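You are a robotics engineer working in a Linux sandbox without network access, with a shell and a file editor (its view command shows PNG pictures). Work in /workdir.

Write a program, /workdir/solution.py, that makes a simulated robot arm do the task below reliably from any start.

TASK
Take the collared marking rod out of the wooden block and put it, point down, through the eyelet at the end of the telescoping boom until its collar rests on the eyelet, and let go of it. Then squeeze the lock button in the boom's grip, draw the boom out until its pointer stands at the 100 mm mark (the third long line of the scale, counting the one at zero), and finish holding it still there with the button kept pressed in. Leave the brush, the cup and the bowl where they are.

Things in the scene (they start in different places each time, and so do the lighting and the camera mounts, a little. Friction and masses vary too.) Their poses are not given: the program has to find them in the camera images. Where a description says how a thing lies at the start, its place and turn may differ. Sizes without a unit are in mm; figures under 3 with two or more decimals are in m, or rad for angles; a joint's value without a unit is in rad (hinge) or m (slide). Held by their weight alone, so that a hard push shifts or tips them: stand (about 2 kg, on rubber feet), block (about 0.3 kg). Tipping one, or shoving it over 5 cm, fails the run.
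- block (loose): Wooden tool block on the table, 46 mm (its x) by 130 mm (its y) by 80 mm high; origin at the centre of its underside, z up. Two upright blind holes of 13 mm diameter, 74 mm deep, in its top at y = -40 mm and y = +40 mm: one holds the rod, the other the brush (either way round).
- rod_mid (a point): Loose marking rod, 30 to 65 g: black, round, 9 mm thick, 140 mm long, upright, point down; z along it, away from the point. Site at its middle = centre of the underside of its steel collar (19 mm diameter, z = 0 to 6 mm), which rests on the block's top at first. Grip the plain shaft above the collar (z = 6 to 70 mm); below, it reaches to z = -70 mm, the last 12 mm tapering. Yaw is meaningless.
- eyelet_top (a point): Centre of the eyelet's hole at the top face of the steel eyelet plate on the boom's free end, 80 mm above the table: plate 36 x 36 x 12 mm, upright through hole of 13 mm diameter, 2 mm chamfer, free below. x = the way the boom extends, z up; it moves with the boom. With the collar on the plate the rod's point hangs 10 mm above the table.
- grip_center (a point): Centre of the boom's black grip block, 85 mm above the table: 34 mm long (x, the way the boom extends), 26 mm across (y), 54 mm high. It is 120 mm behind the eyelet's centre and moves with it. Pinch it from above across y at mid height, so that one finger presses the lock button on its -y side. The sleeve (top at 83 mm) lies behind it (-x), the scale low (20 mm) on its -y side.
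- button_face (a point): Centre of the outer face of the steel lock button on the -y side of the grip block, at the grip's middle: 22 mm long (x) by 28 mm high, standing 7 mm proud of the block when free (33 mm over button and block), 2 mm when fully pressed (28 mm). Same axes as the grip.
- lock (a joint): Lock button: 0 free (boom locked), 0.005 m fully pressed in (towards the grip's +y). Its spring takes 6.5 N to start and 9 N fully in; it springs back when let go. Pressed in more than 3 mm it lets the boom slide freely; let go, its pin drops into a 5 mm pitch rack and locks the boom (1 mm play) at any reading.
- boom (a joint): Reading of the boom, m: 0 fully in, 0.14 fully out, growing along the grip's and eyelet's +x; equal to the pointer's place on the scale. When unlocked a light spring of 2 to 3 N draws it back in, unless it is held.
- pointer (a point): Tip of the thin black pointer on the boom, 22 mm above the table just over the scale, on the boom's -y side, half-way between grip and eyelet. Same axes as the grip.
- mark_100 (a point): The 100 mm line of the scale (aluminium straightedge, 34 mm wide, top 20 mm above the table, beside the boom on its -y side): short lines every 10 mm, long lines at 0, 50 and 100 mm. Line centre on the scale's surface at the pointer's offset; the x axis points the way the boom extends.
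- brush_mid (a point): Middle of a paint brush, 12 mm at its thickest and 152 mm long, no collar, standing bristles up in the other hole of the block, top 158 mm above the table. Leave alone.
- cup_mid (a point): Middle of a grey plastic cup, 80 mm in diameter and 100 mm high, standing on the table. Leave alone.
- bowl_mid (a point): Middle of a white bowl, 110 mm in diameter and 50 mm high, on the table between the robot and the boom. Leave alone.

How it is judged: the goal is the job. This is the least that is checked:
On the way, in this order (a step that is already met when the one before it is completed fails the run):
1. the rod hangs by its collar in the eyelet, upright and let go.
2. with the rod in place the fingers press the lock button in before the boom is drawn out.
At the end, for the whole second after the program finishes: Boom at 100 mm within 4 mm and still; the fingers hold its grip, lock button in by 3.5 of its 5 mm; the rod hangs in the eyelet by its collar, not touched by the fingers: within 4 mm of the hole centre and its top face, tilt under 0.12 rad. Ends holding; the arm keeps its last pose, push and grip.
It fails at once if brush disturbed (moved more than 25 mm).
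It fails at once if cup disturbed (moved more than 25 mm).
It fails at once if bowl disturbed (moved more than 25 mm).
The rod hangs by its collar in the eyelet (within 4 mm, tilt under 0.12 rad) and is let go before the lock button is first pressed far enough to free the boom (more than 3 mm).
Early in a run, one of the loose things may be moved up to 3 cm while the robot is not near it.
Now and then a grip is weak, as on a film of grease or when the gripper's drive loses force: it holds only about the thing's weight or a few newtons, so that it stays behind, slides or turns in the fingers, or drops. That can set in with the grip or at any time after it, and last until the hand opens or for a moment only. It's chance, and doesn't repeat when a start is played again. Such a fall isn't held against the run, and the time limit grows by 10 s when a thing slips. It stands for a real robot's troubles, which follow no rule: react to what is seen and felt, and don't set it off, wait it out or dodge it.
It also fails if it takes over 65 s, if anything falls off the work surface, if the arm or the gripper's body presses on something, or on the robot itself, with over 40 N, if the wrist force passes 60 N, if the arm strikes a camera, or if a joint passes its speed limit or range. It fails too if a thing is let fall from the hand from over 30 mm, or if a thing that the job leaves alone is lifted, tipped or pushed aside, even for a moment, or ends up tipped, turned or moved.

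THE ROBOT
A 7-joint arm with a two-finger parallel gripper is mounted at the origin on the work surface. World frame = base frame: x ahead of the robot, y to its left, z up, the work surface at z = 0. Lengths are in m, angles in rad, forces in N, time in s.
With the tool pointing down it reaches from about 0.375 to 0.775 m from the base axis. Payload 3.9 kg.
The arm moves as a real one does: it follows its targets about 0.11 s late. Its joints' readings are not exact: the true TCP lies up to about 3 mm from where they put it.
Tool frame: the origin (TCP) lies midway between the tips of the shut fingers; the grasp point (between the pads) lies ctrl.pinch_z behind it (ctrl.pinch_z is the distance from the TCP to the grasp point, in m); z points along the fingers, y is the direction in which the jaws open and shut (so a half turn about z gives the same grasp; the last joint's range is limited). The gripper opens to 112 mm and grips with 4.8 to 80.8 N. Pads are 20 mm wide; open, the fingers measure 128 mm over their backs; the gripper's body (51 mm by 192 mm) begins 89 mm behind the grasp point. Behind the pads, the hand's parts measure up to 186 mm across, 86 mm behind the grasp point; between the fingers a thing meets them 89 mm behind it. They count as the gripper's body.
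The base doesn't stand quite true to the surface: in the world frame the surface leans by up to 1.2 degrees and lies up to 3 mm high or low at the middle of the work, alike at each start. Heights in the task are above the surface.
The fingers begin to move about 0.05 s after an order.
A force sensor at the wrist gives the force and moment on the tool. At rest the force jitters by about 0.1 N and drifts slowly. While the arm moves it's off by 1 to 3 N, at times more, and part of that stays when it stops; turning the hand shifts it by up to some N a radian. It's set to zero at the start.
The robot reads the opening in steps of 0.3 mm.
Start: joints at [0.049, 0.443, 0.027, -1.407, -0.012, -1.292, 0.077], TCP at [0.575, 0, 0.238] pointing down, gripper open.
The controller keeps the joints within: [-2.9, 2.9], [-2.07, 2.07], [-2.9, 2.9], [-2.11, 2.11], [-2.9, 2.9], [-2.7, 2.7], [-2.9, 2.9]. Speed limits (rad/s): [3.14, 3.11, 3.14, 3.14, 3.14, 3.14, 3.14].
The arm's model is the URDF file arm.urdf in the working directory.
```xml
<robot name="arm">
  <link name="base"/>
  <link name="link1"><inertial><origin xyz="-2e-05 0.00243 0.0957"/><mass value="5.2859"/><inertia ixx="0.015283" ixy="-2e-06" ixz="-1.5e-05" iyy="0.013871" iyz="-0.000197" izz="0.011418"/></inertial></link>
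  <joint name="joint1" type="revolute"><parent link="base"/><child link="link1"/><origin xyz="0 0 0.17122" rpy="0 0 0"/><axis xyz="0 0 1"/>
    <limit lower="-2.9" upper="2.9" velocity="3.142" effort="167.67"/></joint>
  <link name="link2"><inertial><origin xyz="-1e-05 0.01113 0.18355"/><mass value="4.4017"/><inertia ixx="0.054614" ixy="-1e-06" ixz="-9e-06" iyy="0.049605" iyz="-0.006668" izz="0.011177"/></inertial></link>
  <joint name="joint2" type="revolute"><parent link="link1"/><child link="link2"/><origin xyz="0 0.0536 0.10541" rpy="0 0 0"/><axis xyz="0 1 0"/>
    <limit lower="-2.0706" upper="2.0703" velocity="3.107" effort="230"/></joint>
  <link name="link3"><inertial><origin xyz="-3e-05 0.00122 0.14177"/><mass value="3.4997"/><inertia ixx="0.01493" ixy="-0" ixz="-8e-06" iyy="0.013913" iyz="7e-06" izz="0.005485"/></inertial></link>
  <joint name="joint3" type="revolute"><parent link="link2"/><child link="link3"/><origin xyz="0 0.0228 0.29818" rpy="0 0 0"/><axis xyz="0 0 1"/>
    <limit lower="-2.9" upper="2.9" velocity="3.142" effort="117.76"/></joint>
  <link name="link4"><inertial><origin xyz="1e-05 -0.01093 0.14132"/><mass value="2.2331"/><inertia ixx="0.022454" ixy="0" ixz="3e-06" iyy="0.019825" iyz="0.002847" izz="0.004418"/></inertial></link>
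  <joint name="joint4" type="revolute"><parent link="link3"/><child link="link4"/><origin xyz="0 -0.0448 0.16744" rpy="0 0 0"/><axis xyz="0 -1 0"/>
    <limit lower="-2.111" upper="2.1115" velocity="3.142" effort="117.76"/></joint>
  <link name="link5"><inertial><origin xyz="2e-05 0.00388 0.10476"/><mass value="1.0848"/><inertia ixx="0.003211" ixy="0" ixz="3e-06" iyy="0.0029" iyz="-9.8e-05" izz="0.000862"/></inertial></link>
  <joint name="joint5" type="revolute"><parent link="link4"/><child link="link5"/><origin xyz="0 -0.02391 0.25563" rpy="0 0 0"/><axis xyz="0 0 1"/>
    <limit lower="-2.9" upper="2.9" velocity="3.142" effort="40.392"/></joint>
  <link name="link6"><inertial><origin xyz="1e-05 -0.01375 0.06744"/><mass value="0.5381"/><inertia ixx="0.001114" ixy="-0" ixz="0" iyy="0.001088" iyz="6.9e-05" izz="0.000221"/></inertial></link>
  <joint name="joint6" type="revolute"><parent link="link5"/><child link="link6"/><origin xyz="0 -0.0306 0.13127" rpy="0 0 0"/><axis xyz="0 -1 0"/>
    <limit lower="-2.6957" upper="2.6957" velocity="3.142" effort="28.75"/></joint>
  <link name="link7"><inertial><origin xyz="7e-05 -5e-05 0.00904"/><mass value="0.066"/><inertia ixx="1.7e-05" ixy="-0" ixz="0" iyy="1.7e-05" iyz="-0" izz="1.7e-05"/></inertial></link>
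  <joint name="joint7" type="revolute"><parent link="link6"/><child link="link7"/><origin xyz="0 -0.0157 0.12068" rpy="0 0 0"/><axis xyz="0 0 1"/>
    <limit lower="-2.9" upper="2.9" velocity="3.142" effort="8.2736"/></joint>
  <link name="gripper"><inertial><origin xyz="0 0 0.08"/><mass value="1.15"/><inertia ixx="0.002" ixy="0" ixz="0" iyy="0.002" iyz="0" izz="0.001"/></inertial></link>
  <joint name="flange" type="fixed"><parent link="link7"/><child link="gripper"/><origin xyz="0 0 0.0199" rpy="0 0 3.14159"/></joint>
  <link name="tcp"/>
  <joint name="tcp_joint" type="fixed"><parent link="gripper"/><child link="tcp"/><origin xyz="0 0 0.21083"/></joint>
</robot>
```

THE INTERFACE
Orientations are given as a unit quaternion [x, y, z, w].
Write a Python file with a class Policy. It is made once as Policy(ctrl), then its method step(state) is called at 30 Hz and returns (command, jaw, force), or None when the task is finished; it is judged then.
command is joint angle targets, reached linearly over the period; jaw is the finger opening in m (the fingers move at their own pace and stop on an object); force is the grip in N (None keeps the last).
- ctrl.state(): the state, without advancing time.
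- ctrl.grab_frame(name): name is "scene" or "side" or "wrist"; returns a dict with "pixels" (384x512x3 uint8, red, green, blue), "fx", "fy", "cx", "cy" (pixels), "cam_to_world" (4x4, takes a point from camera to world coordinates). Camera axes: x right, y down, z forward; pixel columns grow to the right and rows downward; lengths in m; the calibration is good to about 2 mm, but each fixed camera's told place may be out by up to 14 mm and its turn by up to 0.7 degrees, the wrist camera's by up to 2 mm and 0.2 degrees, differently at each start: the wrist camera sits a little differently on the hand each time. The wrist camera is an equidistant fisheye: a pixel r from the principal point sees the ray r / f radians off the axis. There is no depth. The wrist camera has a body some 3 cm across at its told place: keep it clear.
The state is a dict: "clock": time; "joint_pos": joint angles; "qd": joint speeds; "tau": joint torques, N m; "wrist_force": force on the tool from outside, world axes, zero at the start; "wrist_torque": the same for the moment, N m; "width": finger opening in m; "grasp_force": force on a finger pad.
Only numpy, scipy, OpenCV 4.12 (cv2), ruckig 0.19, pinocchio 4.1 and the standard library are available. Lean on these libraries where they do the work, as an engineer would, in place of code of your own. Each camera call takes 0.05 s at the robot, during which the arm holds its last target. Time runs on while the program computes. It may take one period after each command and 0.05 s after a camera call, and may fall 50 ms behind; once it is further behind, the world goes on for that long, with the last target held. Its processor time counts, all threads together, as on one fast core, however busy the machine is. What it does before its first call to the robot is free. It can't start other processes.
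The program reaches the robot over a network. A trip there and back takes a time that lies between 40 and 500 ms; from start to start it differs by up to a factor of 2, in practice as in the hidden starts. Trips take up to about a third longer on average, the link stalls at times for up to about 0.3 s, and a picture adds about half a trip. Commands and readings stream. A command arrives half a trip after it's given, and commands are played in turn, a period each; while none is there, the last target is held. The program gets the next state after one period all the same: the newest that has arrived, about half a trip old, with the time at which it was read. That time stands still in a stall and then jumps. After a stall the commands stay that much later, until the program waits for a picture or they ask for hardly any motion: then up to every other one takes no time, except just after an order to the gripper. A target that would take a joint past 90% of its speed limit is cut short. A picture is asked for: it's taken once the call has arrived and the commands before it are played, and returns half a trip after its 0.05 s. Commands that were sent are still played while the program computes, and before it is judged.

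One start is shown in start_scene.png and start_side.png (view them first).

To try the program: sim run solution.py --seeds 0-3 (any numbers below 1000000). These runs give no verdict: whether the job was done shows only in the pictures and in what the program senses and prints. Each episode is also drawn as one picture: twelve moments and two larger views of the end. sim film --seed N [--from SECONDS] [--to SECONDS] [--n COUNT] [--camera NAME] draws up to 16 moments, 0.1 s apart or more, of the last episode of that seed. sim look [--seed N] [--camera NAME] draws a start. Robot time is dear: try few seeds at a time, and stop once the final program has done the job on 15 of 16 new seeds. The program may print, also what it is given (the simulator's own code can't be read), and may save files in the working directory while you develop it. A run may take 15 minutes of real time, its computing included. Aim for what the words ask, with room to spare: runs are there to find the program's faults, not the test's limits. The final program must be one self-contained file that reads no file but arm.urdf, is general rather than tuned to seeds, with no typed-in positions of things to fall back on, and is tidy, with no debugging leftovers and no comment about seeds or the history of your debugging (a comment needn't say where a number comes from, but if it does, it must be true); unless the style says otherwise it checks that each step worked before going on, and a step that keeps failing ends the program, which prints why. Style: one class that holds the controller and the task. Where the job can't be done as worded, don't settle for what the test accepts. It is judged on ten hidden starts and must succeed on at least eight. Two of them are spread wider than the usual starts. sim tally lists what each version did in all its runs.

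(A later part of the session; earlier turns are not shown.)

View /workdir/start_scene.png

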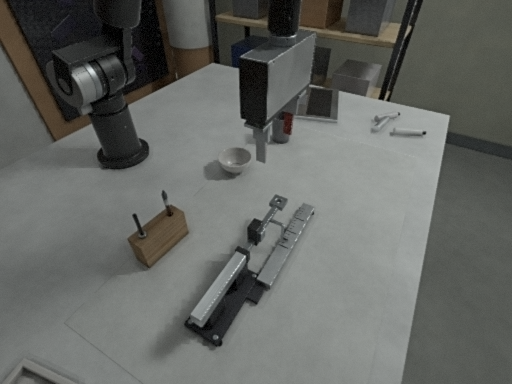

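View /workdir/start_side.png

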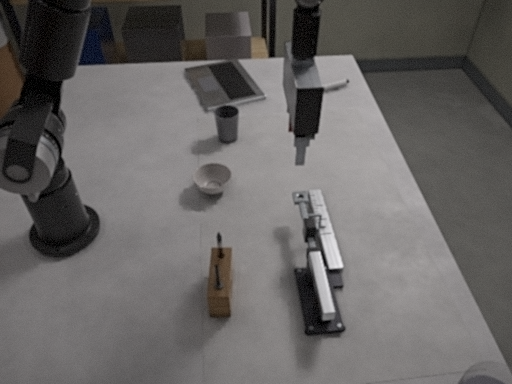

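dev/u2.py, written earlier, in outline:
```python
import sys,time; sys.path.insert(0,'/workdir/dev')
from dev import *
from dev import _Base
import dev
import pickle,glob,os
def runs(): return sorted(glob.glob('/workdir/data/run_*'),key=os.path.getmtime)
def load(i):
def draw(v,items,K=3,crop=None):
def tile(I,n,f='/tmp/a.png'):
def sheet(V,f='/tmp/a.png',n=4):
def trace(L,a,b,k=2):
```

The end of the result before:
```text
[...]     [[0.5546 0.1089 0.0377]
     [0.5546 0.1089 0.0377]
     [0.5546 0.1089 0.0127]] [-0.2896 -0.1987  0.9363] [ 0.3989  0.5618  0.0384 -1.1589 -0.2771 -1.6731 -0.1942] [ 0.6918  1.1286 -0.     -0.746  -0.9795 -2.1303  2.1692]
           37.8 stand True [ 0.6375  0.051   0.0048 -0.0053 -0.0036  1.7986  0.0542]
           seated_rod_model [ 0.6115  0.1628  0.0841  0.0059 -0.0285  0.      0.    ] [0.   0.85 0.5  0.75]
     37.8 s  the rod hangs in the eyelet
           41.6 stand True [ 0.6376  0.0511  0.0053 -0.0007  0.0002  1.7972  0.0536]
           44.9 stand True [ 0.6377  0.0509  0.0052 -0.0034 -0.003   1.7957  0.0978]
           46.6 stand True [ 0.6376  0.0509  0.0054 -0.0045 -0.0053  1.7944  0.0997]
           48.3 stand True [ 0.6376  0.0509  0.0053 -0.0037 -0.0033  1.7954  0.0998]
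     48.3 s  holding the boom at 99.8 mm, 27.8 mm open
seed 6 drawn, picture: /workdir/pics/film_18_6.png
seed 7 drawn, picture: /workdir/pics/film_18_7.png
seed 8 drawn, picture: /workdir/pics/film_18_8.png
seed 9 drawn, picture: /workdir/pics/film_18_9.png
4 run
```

```bash
cd /workdir; sim film --seed 7 --from 20 --to 33 --n 12 --camera side; python - <<'EOF'
import sys; sys.path.insert(0,'dev')
from u2 import *
V,L=load('data/run_218059453.pkl'); trace(L,20,23.5,6); print(); trace(L,27,33.2,5)
for n in ('9113','8981','8948'):
    V,L=load(f'data/run_21805{n}.pkl'); k=(L[:,11]==0)&(L[:,0]>15); t=L[k,0]; print(n); trace(L,t[0]-.8,t[0]+1,9); trace(L,t[-1]-5,t[-1]+.5,9)
EOF
ls -t pics | head -1
```

```text
picture: /workdir/pics/part_0_7.png
20.02 [551.8  75.1  47.8] [ 0.1  1.  11.7] [-0.1 -0.5 -1.7] 26.1 26.0 0.0
20.21 [551.7  74.8  36.6] [-0.1  0.7  0.8] [0.1 0.8 0.2] 26.1 26.0 0.0
20.40 [552.1  74.3  36.2] [0.3 0.2 8.9] [-0.   0.3 -0.3] 26.1 26.0 0.0
20.62 [552.1  74.4  28. ] [ 0.4  0.3 10. ] [ 0.  -1.1 -0.3] 26.1 26.0 0.0
20.81 [551.6  74.2  18.4] [-0.2  0.1  1.9] [ 0.4  0.2 -0. ] 26.1 26.0 0.0
21.01 [551.8  74.3  16.5] [0.  0.2 2. ] [0.1 0.4 0.2] 26.1 26.0 0.0
21.21 [551.8  74.3  14.8] [0.1 0.2 2.2] [0.  0.  0.2] 26.1 26.0 0.0
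21.41 [551.8  74.3  12.7] [-0.   0.2  2.1] [-0.1 -0.1 -0. ] 26.1 26.0 0.0
21.61 [551.8  74.2  10.7] [-0.   0.1  2.1] [0.2 0.3 2.1] 26.1 26.0 1.2
21.81 [551.8  74.2  10.2] [ 0.  -0.  -0.3] [-0.9  2.4 14.2] 26.1 26.0 7.1
22.02 [551.7  74.7  10. ] [-0.1  0.5 -0.4] [-3.5 13.5 10.3] 23.4 0.0 5.3
22.21 [551.7  74.1  10. ] [-0.  -0.1 -0.4] [-0.4 -0.1  0.9] 7.6 0.0 25.1
22.57 [551.7  74.1  10. ] [-0.1 -0.1 -5.2] [-0.4  0.   0.1] 8.8 0.0 1.7
22.77 [550.9  73.8  10.9] [ -0.9  -0.3 -22.2] [ 1.2  0.6 -1.5] 8.8 0.0 1.6
22.97 [550.   72.5  29.3] [-1.7 -1.6 -6.8] [-0.5 -0.9  0.4] 7.0 0.0 25.0
23.17 [551.6  73.8  35.9] [-0.2 -0.4 -2.7] [-0.3  0.  -0.7] 7.0 0.0 25.0
23.38 [551.   73.9  38.4] [ -0.8  -0.2 -29.3] [-0.2  0.3 -1.9] 7.0 0.0 25.0

27.03 [607.4 100.5 284. ] [-0.3 -0.1 40.4] [-0.1 -0.1  0.1] 7.0 0.0 25.0
27.20 [607.6 100.4 252.5] [-0.1 -0.  28.4] [ 0.1 -1.2 -1.5] 7.0 0.0 25.0
27.37 [607.5 100.  226.7] [-0.2 -0.4  4.4] [-0.1 -0.4 -1.8] 7.0 0.0 25.0
27.68 [607.8 100.  221.9] [ 0.1 -0.3 -0.1] [-0.2  0.  -0.2] 7.0 0.0 25.0
27.85 [607.6 100.1 221.6] [-0.  -0.3  6.5] [-0.  -0.2 -0. ] 7.0 0.0 25.0
28.02 [607.9 100.3 219.4] [ 0.3 -0.1 12.6] [ 0.2 -0.4 -0.2] 7.0 0.0 25.0
28.18 [607.8 100.1 212.6] [ 0.2 -0.2 14.1] [-0.8  0.1  0. ] 7.0 0.0 25.0
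28.35 [607.7  99.9 203.4] [ 0.1 -0.4 13.2] [ 0.4  0.1 -0.2] 7.0 0.0 25.0
28.52 [607.5  99.6 196.1] [-0.1 -0.7 12.5] [-0.5  0.8 13.6] 7.0 0.0 25.0
28.68 [606.9  99.4 194. ] [-0.6 -0.3 -1. ] [-0.8  1.9 31.7] 7.0 0.0 25.0
28.86 [606.9  99.1 193.9] [-0.6 -0.5 -2.2] [-0.5  1.  19.7] 7.0 0.0 25.0
29.19 [606.8  99.1 195. ] [-0.8 -0.5 -1.4] [-0.1  0.8 15.4] 7.0 0.0 25.0
29.36 [606.8  99.1 195. ] [ -0.8  -0.5 -11.8] [-0.2  0.8 15.4] 7.0 0.0 25.0
29.52 [607.1  99.5 197.9] [ -0.4  -0.1 -25.6] [ 0.6  0.3 -1.1] 7.0 0.0 25.0
29.69 [606.1  99.8 213.7] [ -1.4   0.2 -25.3] [ 0.1  0.1 -0.8] 7.0 0.0 25.0
29.87 [606.5  99.9 234.6] [-1.   0.3 -7.7] [-0.4 -0.1 -1.5] 7.0 0.0 25.0
30.02 [607.1 100.4 242.2] [-0.5  0.6  4.5] [ 0.1 -0.2 -0.1] 7.0 0.0 25.0
30.19 [607.5 100.5 243.4] [-0.2  0.2 18.6] [ 0.1 -0.1  0.9] 7.0 0.0 25.0
30.36 [608.1  98.9 230.8] [ 0.4 -1.5  8.5] [ 0.2 -1.2 -1.2] 7.0 0.0 25.0
30.52 [607.7  98.6 220.8] [ 0.  -1.8 -1.5] [ 0.  -0.1 -0.9] 7.0 0.0 25.0
30.85 [607.7 100.5 221.3] [-0.   0.1  1.3] [-0.2 -0.2 -0.5] 7.0 0.0 25.0
31.02 [607.6 100.7 221.3] [-0.1  0.3  9.5] [-0.1 -0.4 -0.7] 7.0 0.0 25.0
31.19 [607.7 100.6 217.1] [ 0.   0.3 13.7] [-0.5 -0.9 -0.4] 7.0 0.0 25.0
31.35 [608.2 100.8 207.2] [ 0.6  0.5 12.1] [-0.3 -0.2 -0.6] 7.0 0.0 25.0
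31.52 [608.1 100.8 197.9] [ 0.5  0.5 11. ] [-0.1 -0.2 -0.3] 7.0 0.0 25.0
31.68 [607.3 100.2 194.2] [-0.5 -0.3  3.2] [-0.6  3.  25.7] 7.0 0.0 25.0
31.85 [607.   99.6 193.7] [-1.  -1.  -1.8] [-0.4  2.8 23.9] 7.0 0.0 25.0
32.17 [606.9  99.6 194.4] [-1.  -1.  -1.4] [-0.4  2.1 17.9] 7.0 0.0 25.0
32.34 [606.9  99.6 194.4] [ -1.   -1.  -11.8] [-0.3  2.1 18. ] 7.0 0.0 25.0
32.50 [607.3 100.  197.2] [ -0.6  -0.6 -25.7] [-0.6  1.2 -1.1] 7.0 0.0 25.0
32.67 [607.5 100.6 214.6] [ -0.4  -0.  -11.5] [ 0.  -0.2  0.3] 7.0 0.0 25.0
32.83 [607.5 100.6 227.5] [-0.2  0.  21.5] [-0.1  0.   0.9] 7.0 0.0 25.0
9113
26.71 [551.9  81.6  15.3] [ 0.2 -0.1  2.5] [-0.  -0.3  0.3] 26.1 26.0 0.0
27.00 [551.6  81.5  12.3] [-0.1 -0.2  2.5] [ 0.1 -0.3 -0.3] 26.1 26.0 0.0
27.30 [551.7  81.4   9.8] [ 0.  -0.3  2.4] [-0.7  2.1  7.1] 26.1 26.0 3.3
27.61 [551.8  81.3   9.5] [ 0.1 -0.1 -0.3] [-0.9  6.3 15.4] 25.5 0.0 7.6
27.90 [552.6  80.8   9.7] [ 0.8 -0.6 -0.1] [ 1.3 -0.8  8.1] 8.2 0.0 24.9
28.35 [552.4  80.8  10.2] [  0.7  -0.8 -19.8] [ 1.3 -0.6 -0.9] 8.2 0.0 25.0
32.55 [595.1   9.9 297.5] [-2.5  6.8  3.4] [-0.8 -1.  -0.2] 8.2 0.0 25.0
32.84 [597.2   6.6 297.6] [-0.4  3.6  3.5] [-0.7  1.1  0.2] 8.2 0.0 25.0
33.14 [597.6   3.7 294.8] [-0.1  0.7  3.2] [-0.6 -0.1 -0.6] 8.2 0.0 25.0
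33.45 [599.    2.5 284.5] [ 1.1  0.  40.5] [-0.3 -1.1  1. ] 8.2 0.0 25.0
33.75 [598.2   2.  224.9] [ 0.1 -0.1 20.1] [ 1.1  1.  -2.4] 8.2 0.0 25.0
34.19 [598.2   1.9 203.9] [ 0.1 -0.2 -0.1] [-0.5  0.1 -0.2] 8.2 0.0 25.0
34.49 [598.2   2.  200.8] [ 0.3  0.  10.3] [-0.9  0.4 -0.5] 8.2 0.0 25.0
34.78 [597.9   1.9 185.1] [ 0.1 -0.1  9.7] [-0.4 -0.5 -1.2] 8.2 0.0 25.0
35.09 [598.    2.  169.6] [ 0.2 -0.   8.8] [ 0.4 -0.9  0.4] 8.2 0.0 25.0
35.52 [597.8   2.  158.9] [-0.  -0.   3.5] [-0.  -1.4 -0.1] 8.2 0.0 25.0
35.82 [597.7   2.1 149.2] [0.1 0.1 8.7] [ 0.1 -1.6 -1.1] 8.2 0.0 25.0
36.12 [597.6   2.  134. ] [0.1 0.  8.5] [-0.2 -1.3  0.5] 8.2 0.0 25.0
36.41 [597.6   2.  119.7] [0.1 0.  2.5] [ 0.8 -1.7 -1.2] 8.2 0.0 25.0
36.72 [597.7   2.1 116.3] [0.2 0.  1.9] [ 0.5 -0.9  0.3] 8.2 0.0 25.0
37.01 [597.5   2.  113.2] [ 0.  -0.   1.8] [ 0.8 -1.3  0.6] 8.2 0.0 25.0
37.31 [597.5   1.9 110.4] [ 0.  -0.1  2. ] [ 0.6 -0.7  2. ] 8.2 0.0 25.0
37.73 [597.3   1.8 110. ] [-0.1 -0.1 -0.2] [ 1.2  1.4 11.5] 8.2 26.0 25.0
8981
23.90 [456.7 106.2  11.2] [0.1 0.  2.2] [ 0.2  0.7 -0. ] 26.1 26.0 0.0
24.19 [456.6 106.1   8.1] [0.  0.  2.1] [ 0.   0.8 -0.1] 26.1 26.0 0.0
24.49 [456.6 106.1   5.3] [ 0.  -0.   2.1] [-0.3  2.2  6.8] 26.1 26.0 3.4
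24.80 [456.6 106.    5. ] [ 0.  -0.  -0.2] [-1.5  5.1 19.6] 26.1 0.0 9.7
25.09 [457.2 105.3   5.2] [ 0.6 -0.8 -0.1] [ 1.8 -0.3 12.5] 8.5 0.0 25.4
25.54 [456.6 105.1   5.9] [  0.1  -1.  -19.7] [ 0.8  1.7 -2.2] 8.2 0.0 25.0
29.77 [571.9 102.5 294.6] [ -8.4 -14.3   1.5] [-0.1  0.6 -0.1] 8.2 0.0 25.0
30.07 [579.6 114.5 295. ] [-2.1 -5.1  1.7] [ 0.7  1.1 -0.1] 8.2 0.0 25.0
30.38 [581.5 118.  294.8] [-0.2 -1.6  1.6] [ 0.3  0.4 -0.3] 8.2 0.0 25.0
30.68 [581.6 119.4 293.1] [-0.1  0.1 17.6] [ 0.9  0.5 -0.3] 8.2 0.0 25.0
30.98 [582.2 119.  256.4] [ 0.6  0.8 38.1] [ 0.2  1.1 -0.2] 8.2 0.0 25.0
31.27 [581.4 118.2 206.7] [-0.2  0.2  3. ] [ 0.4  0.2 -1.4] 8.2 0.0 25.0
31.71 [581.5 118.3 202.9] [-0.1  0.3  4.7] [ 0.7  0.8 -0. ] 8.2 0.0 25.0
32.00 [581.7 118.2 193.2] [ 0.1  0.3 10. ] [ 1.4  1.1 -1. ] 8.2 0.0 25.0
32.30 [581.6 117.9 177.4] [-0.   0.1  9.1] [ 1.2 -0.5 -0.3] 8.2 0.0 25.0
32.60 [581.5 117.6 162.5] [-0.1 -0.2  3.8] [ 1.   0.5 -1. ] 8.2 0.0 25.0
33.02 [581.5 117.5 157.3] [-0.  -0.3  9.1] [1.1 0.1 1.1] 8.2 0.0 25.0
33.33 [580.7 117.2 141.4] [-0.8 -0.4  8.1] [ 0.3  0.8 -0.6] 8.2 0.0 25.0
33.63 [581.4 117.5 127.2] [-0.1 -0.1  8.7] [ 1.1  0.5 -0.1] 8.2 0.0 25.0
33.93 [581.4 117.3 116.4] [-0.1 -0.2  0.9] [ 0.7  0.3 -0.3] 8.2 0.0 25.0
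34.23 [581.7 117.4 114.7] [ 0.2 -0.1  2.2] [ 0.7  0.2 -0.4] 8.2 0.0 25.0
34.53 [581.5 117.4 111.4] [ 0.  -0.2  1.8] [ 0.8  0.6 -0.2] 8.2 0.0 25.0
34.95 [581.6 117.4 110.8] [ 0.1  0.  -0.2] [-1.1  2.4 11.5] 8.2 26.0 25.0
35.25 [581.8 117.6 110.1] [ 0.2  0.2 -0.9] [0.6 0.6 0.2] 25.2 26.0 0.0
8948
21.28 [554.5 109.8  18.2] [-0.   0.9  2.8] [-0.3  0.1 -0.1] 26.1 26.0 0.0
21.58 [554.5 109.2  15.1] [-0.   0.2  2.6] [-0.  -0.2 -0.3] 26.1 26.0 0.0
21.88 [554.6 109.   12.1] [-0.   0.   2.6] [-0.   0.4 -0.2] 26.1 26.0 0.0
22.18 [554.6 108.8  10.1] [ 0.1 -0.1  1.4] [-1.7  3.4 11.3] 26.1 0.0 5.6
22.48 [554.5 108.9   8.9] [-0.  -0.1  0.2] [-1.2  1.6  5. ] 8.2 0.0 25.2
22.96 [554.4 108.8   9. ] [ -0.2  -0.1 -20.3] [ 1.1  2.3 -0. ] 8.2 0.0 25.4
26.40 [610.1 134.2 291.6] [ -1.6 -17.   -1.3] [ 0.  -0.1 -2.1] 8.2 0.0 24.9
26.70 [611.4 155.2 293.5] [ 0.1 -6.4 -0.7] [-0.5 -0.7 -1.8] 8.2 0.0 25.0
27.00 [611.3 160.8 294.8] [ 0.  -0.9  0.6] [-0.5 -0.3 -0.2] 8.2 0.0 25.0
27.30 [611.2 161.6 293.6] [ 0.1  0.7 23.1] [-0.1 -0.   0.3] 8.2 0.0 25.0
27.60 [611.1 160.  248.7] [ 0.3  1.2 34.2] [ 1.4 -0.6 -0.4] 8.2 0.0 25.0
27.90 [610.6 158.2 205.7] [-0.1 -0.2  1. ] [-1.  -0.5 -1.9] 8.2 0.0 25.0
28.33 [610.9 158.3 203.9] [ 0.1 -0.   8.1] [-0.2  0.  -0.5] 8.2 0.0 25.0
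28.63 [610.9 158.  190.3] [ 0.1 -0.3  9.5] [-0.3 -0.3 -0.6] 8.2 0.0 25.0
28.93 [611.  157.8 175.5] [ 0.1 -0.5  9.6] [-1.5 -1.4 -1.1] 8.2 0.0 25.0
29.35 [610.6 157.8 159.3] [-0.2 -0.5 -0.1] [ 0.1 -1.  -0.4] 8.2 0.0 25.0
29.66 [610.6 157.7 154.9] [-0.3 -0.5  9.1] [ 0.4 -1.1  0.8] 8.2 0.0 25.0
29.96 [610.7 157.9 139.1] [-0.3 -0.2  8.2] [ 0.2 -0.1 -0.3] 8.2 0.0 25.0
30.26 [610.9 157.9 124.4] [-0.1 -0.2  6.5] [0.6 0.  0. ] 8.2 0.0 25.0
30.56 [611.  157.9 117.2] [-0.1 -0.1  1.5] [-0.4 -0.7 -0.4] 8.2 0.0 24.9
30.86 [611.  158.4 114.7] [-0.1  0.3  1.9] [ 0.2 -0.4 -0.1] 8.2 0.0 25.0
31.16 [611.  158.3 111.6] [-0.1  0.3  1.8] [-0.6 -0.1 -0.3] 8.2 0.0 25.0
31.58 [611.1 158.4 111. ] [ 0.1  0.1 -0.2] [-2.4  1.2 10.2] 8.2 26.0 25.0
31.88 [611.  158.7 110.4] [ 0.   0.3 -0.9] [-0.5 -0.1 -0.1] 25.5 26.0 0.0
part_0_7.png
```

View /workdir/pics/part_0_7.png

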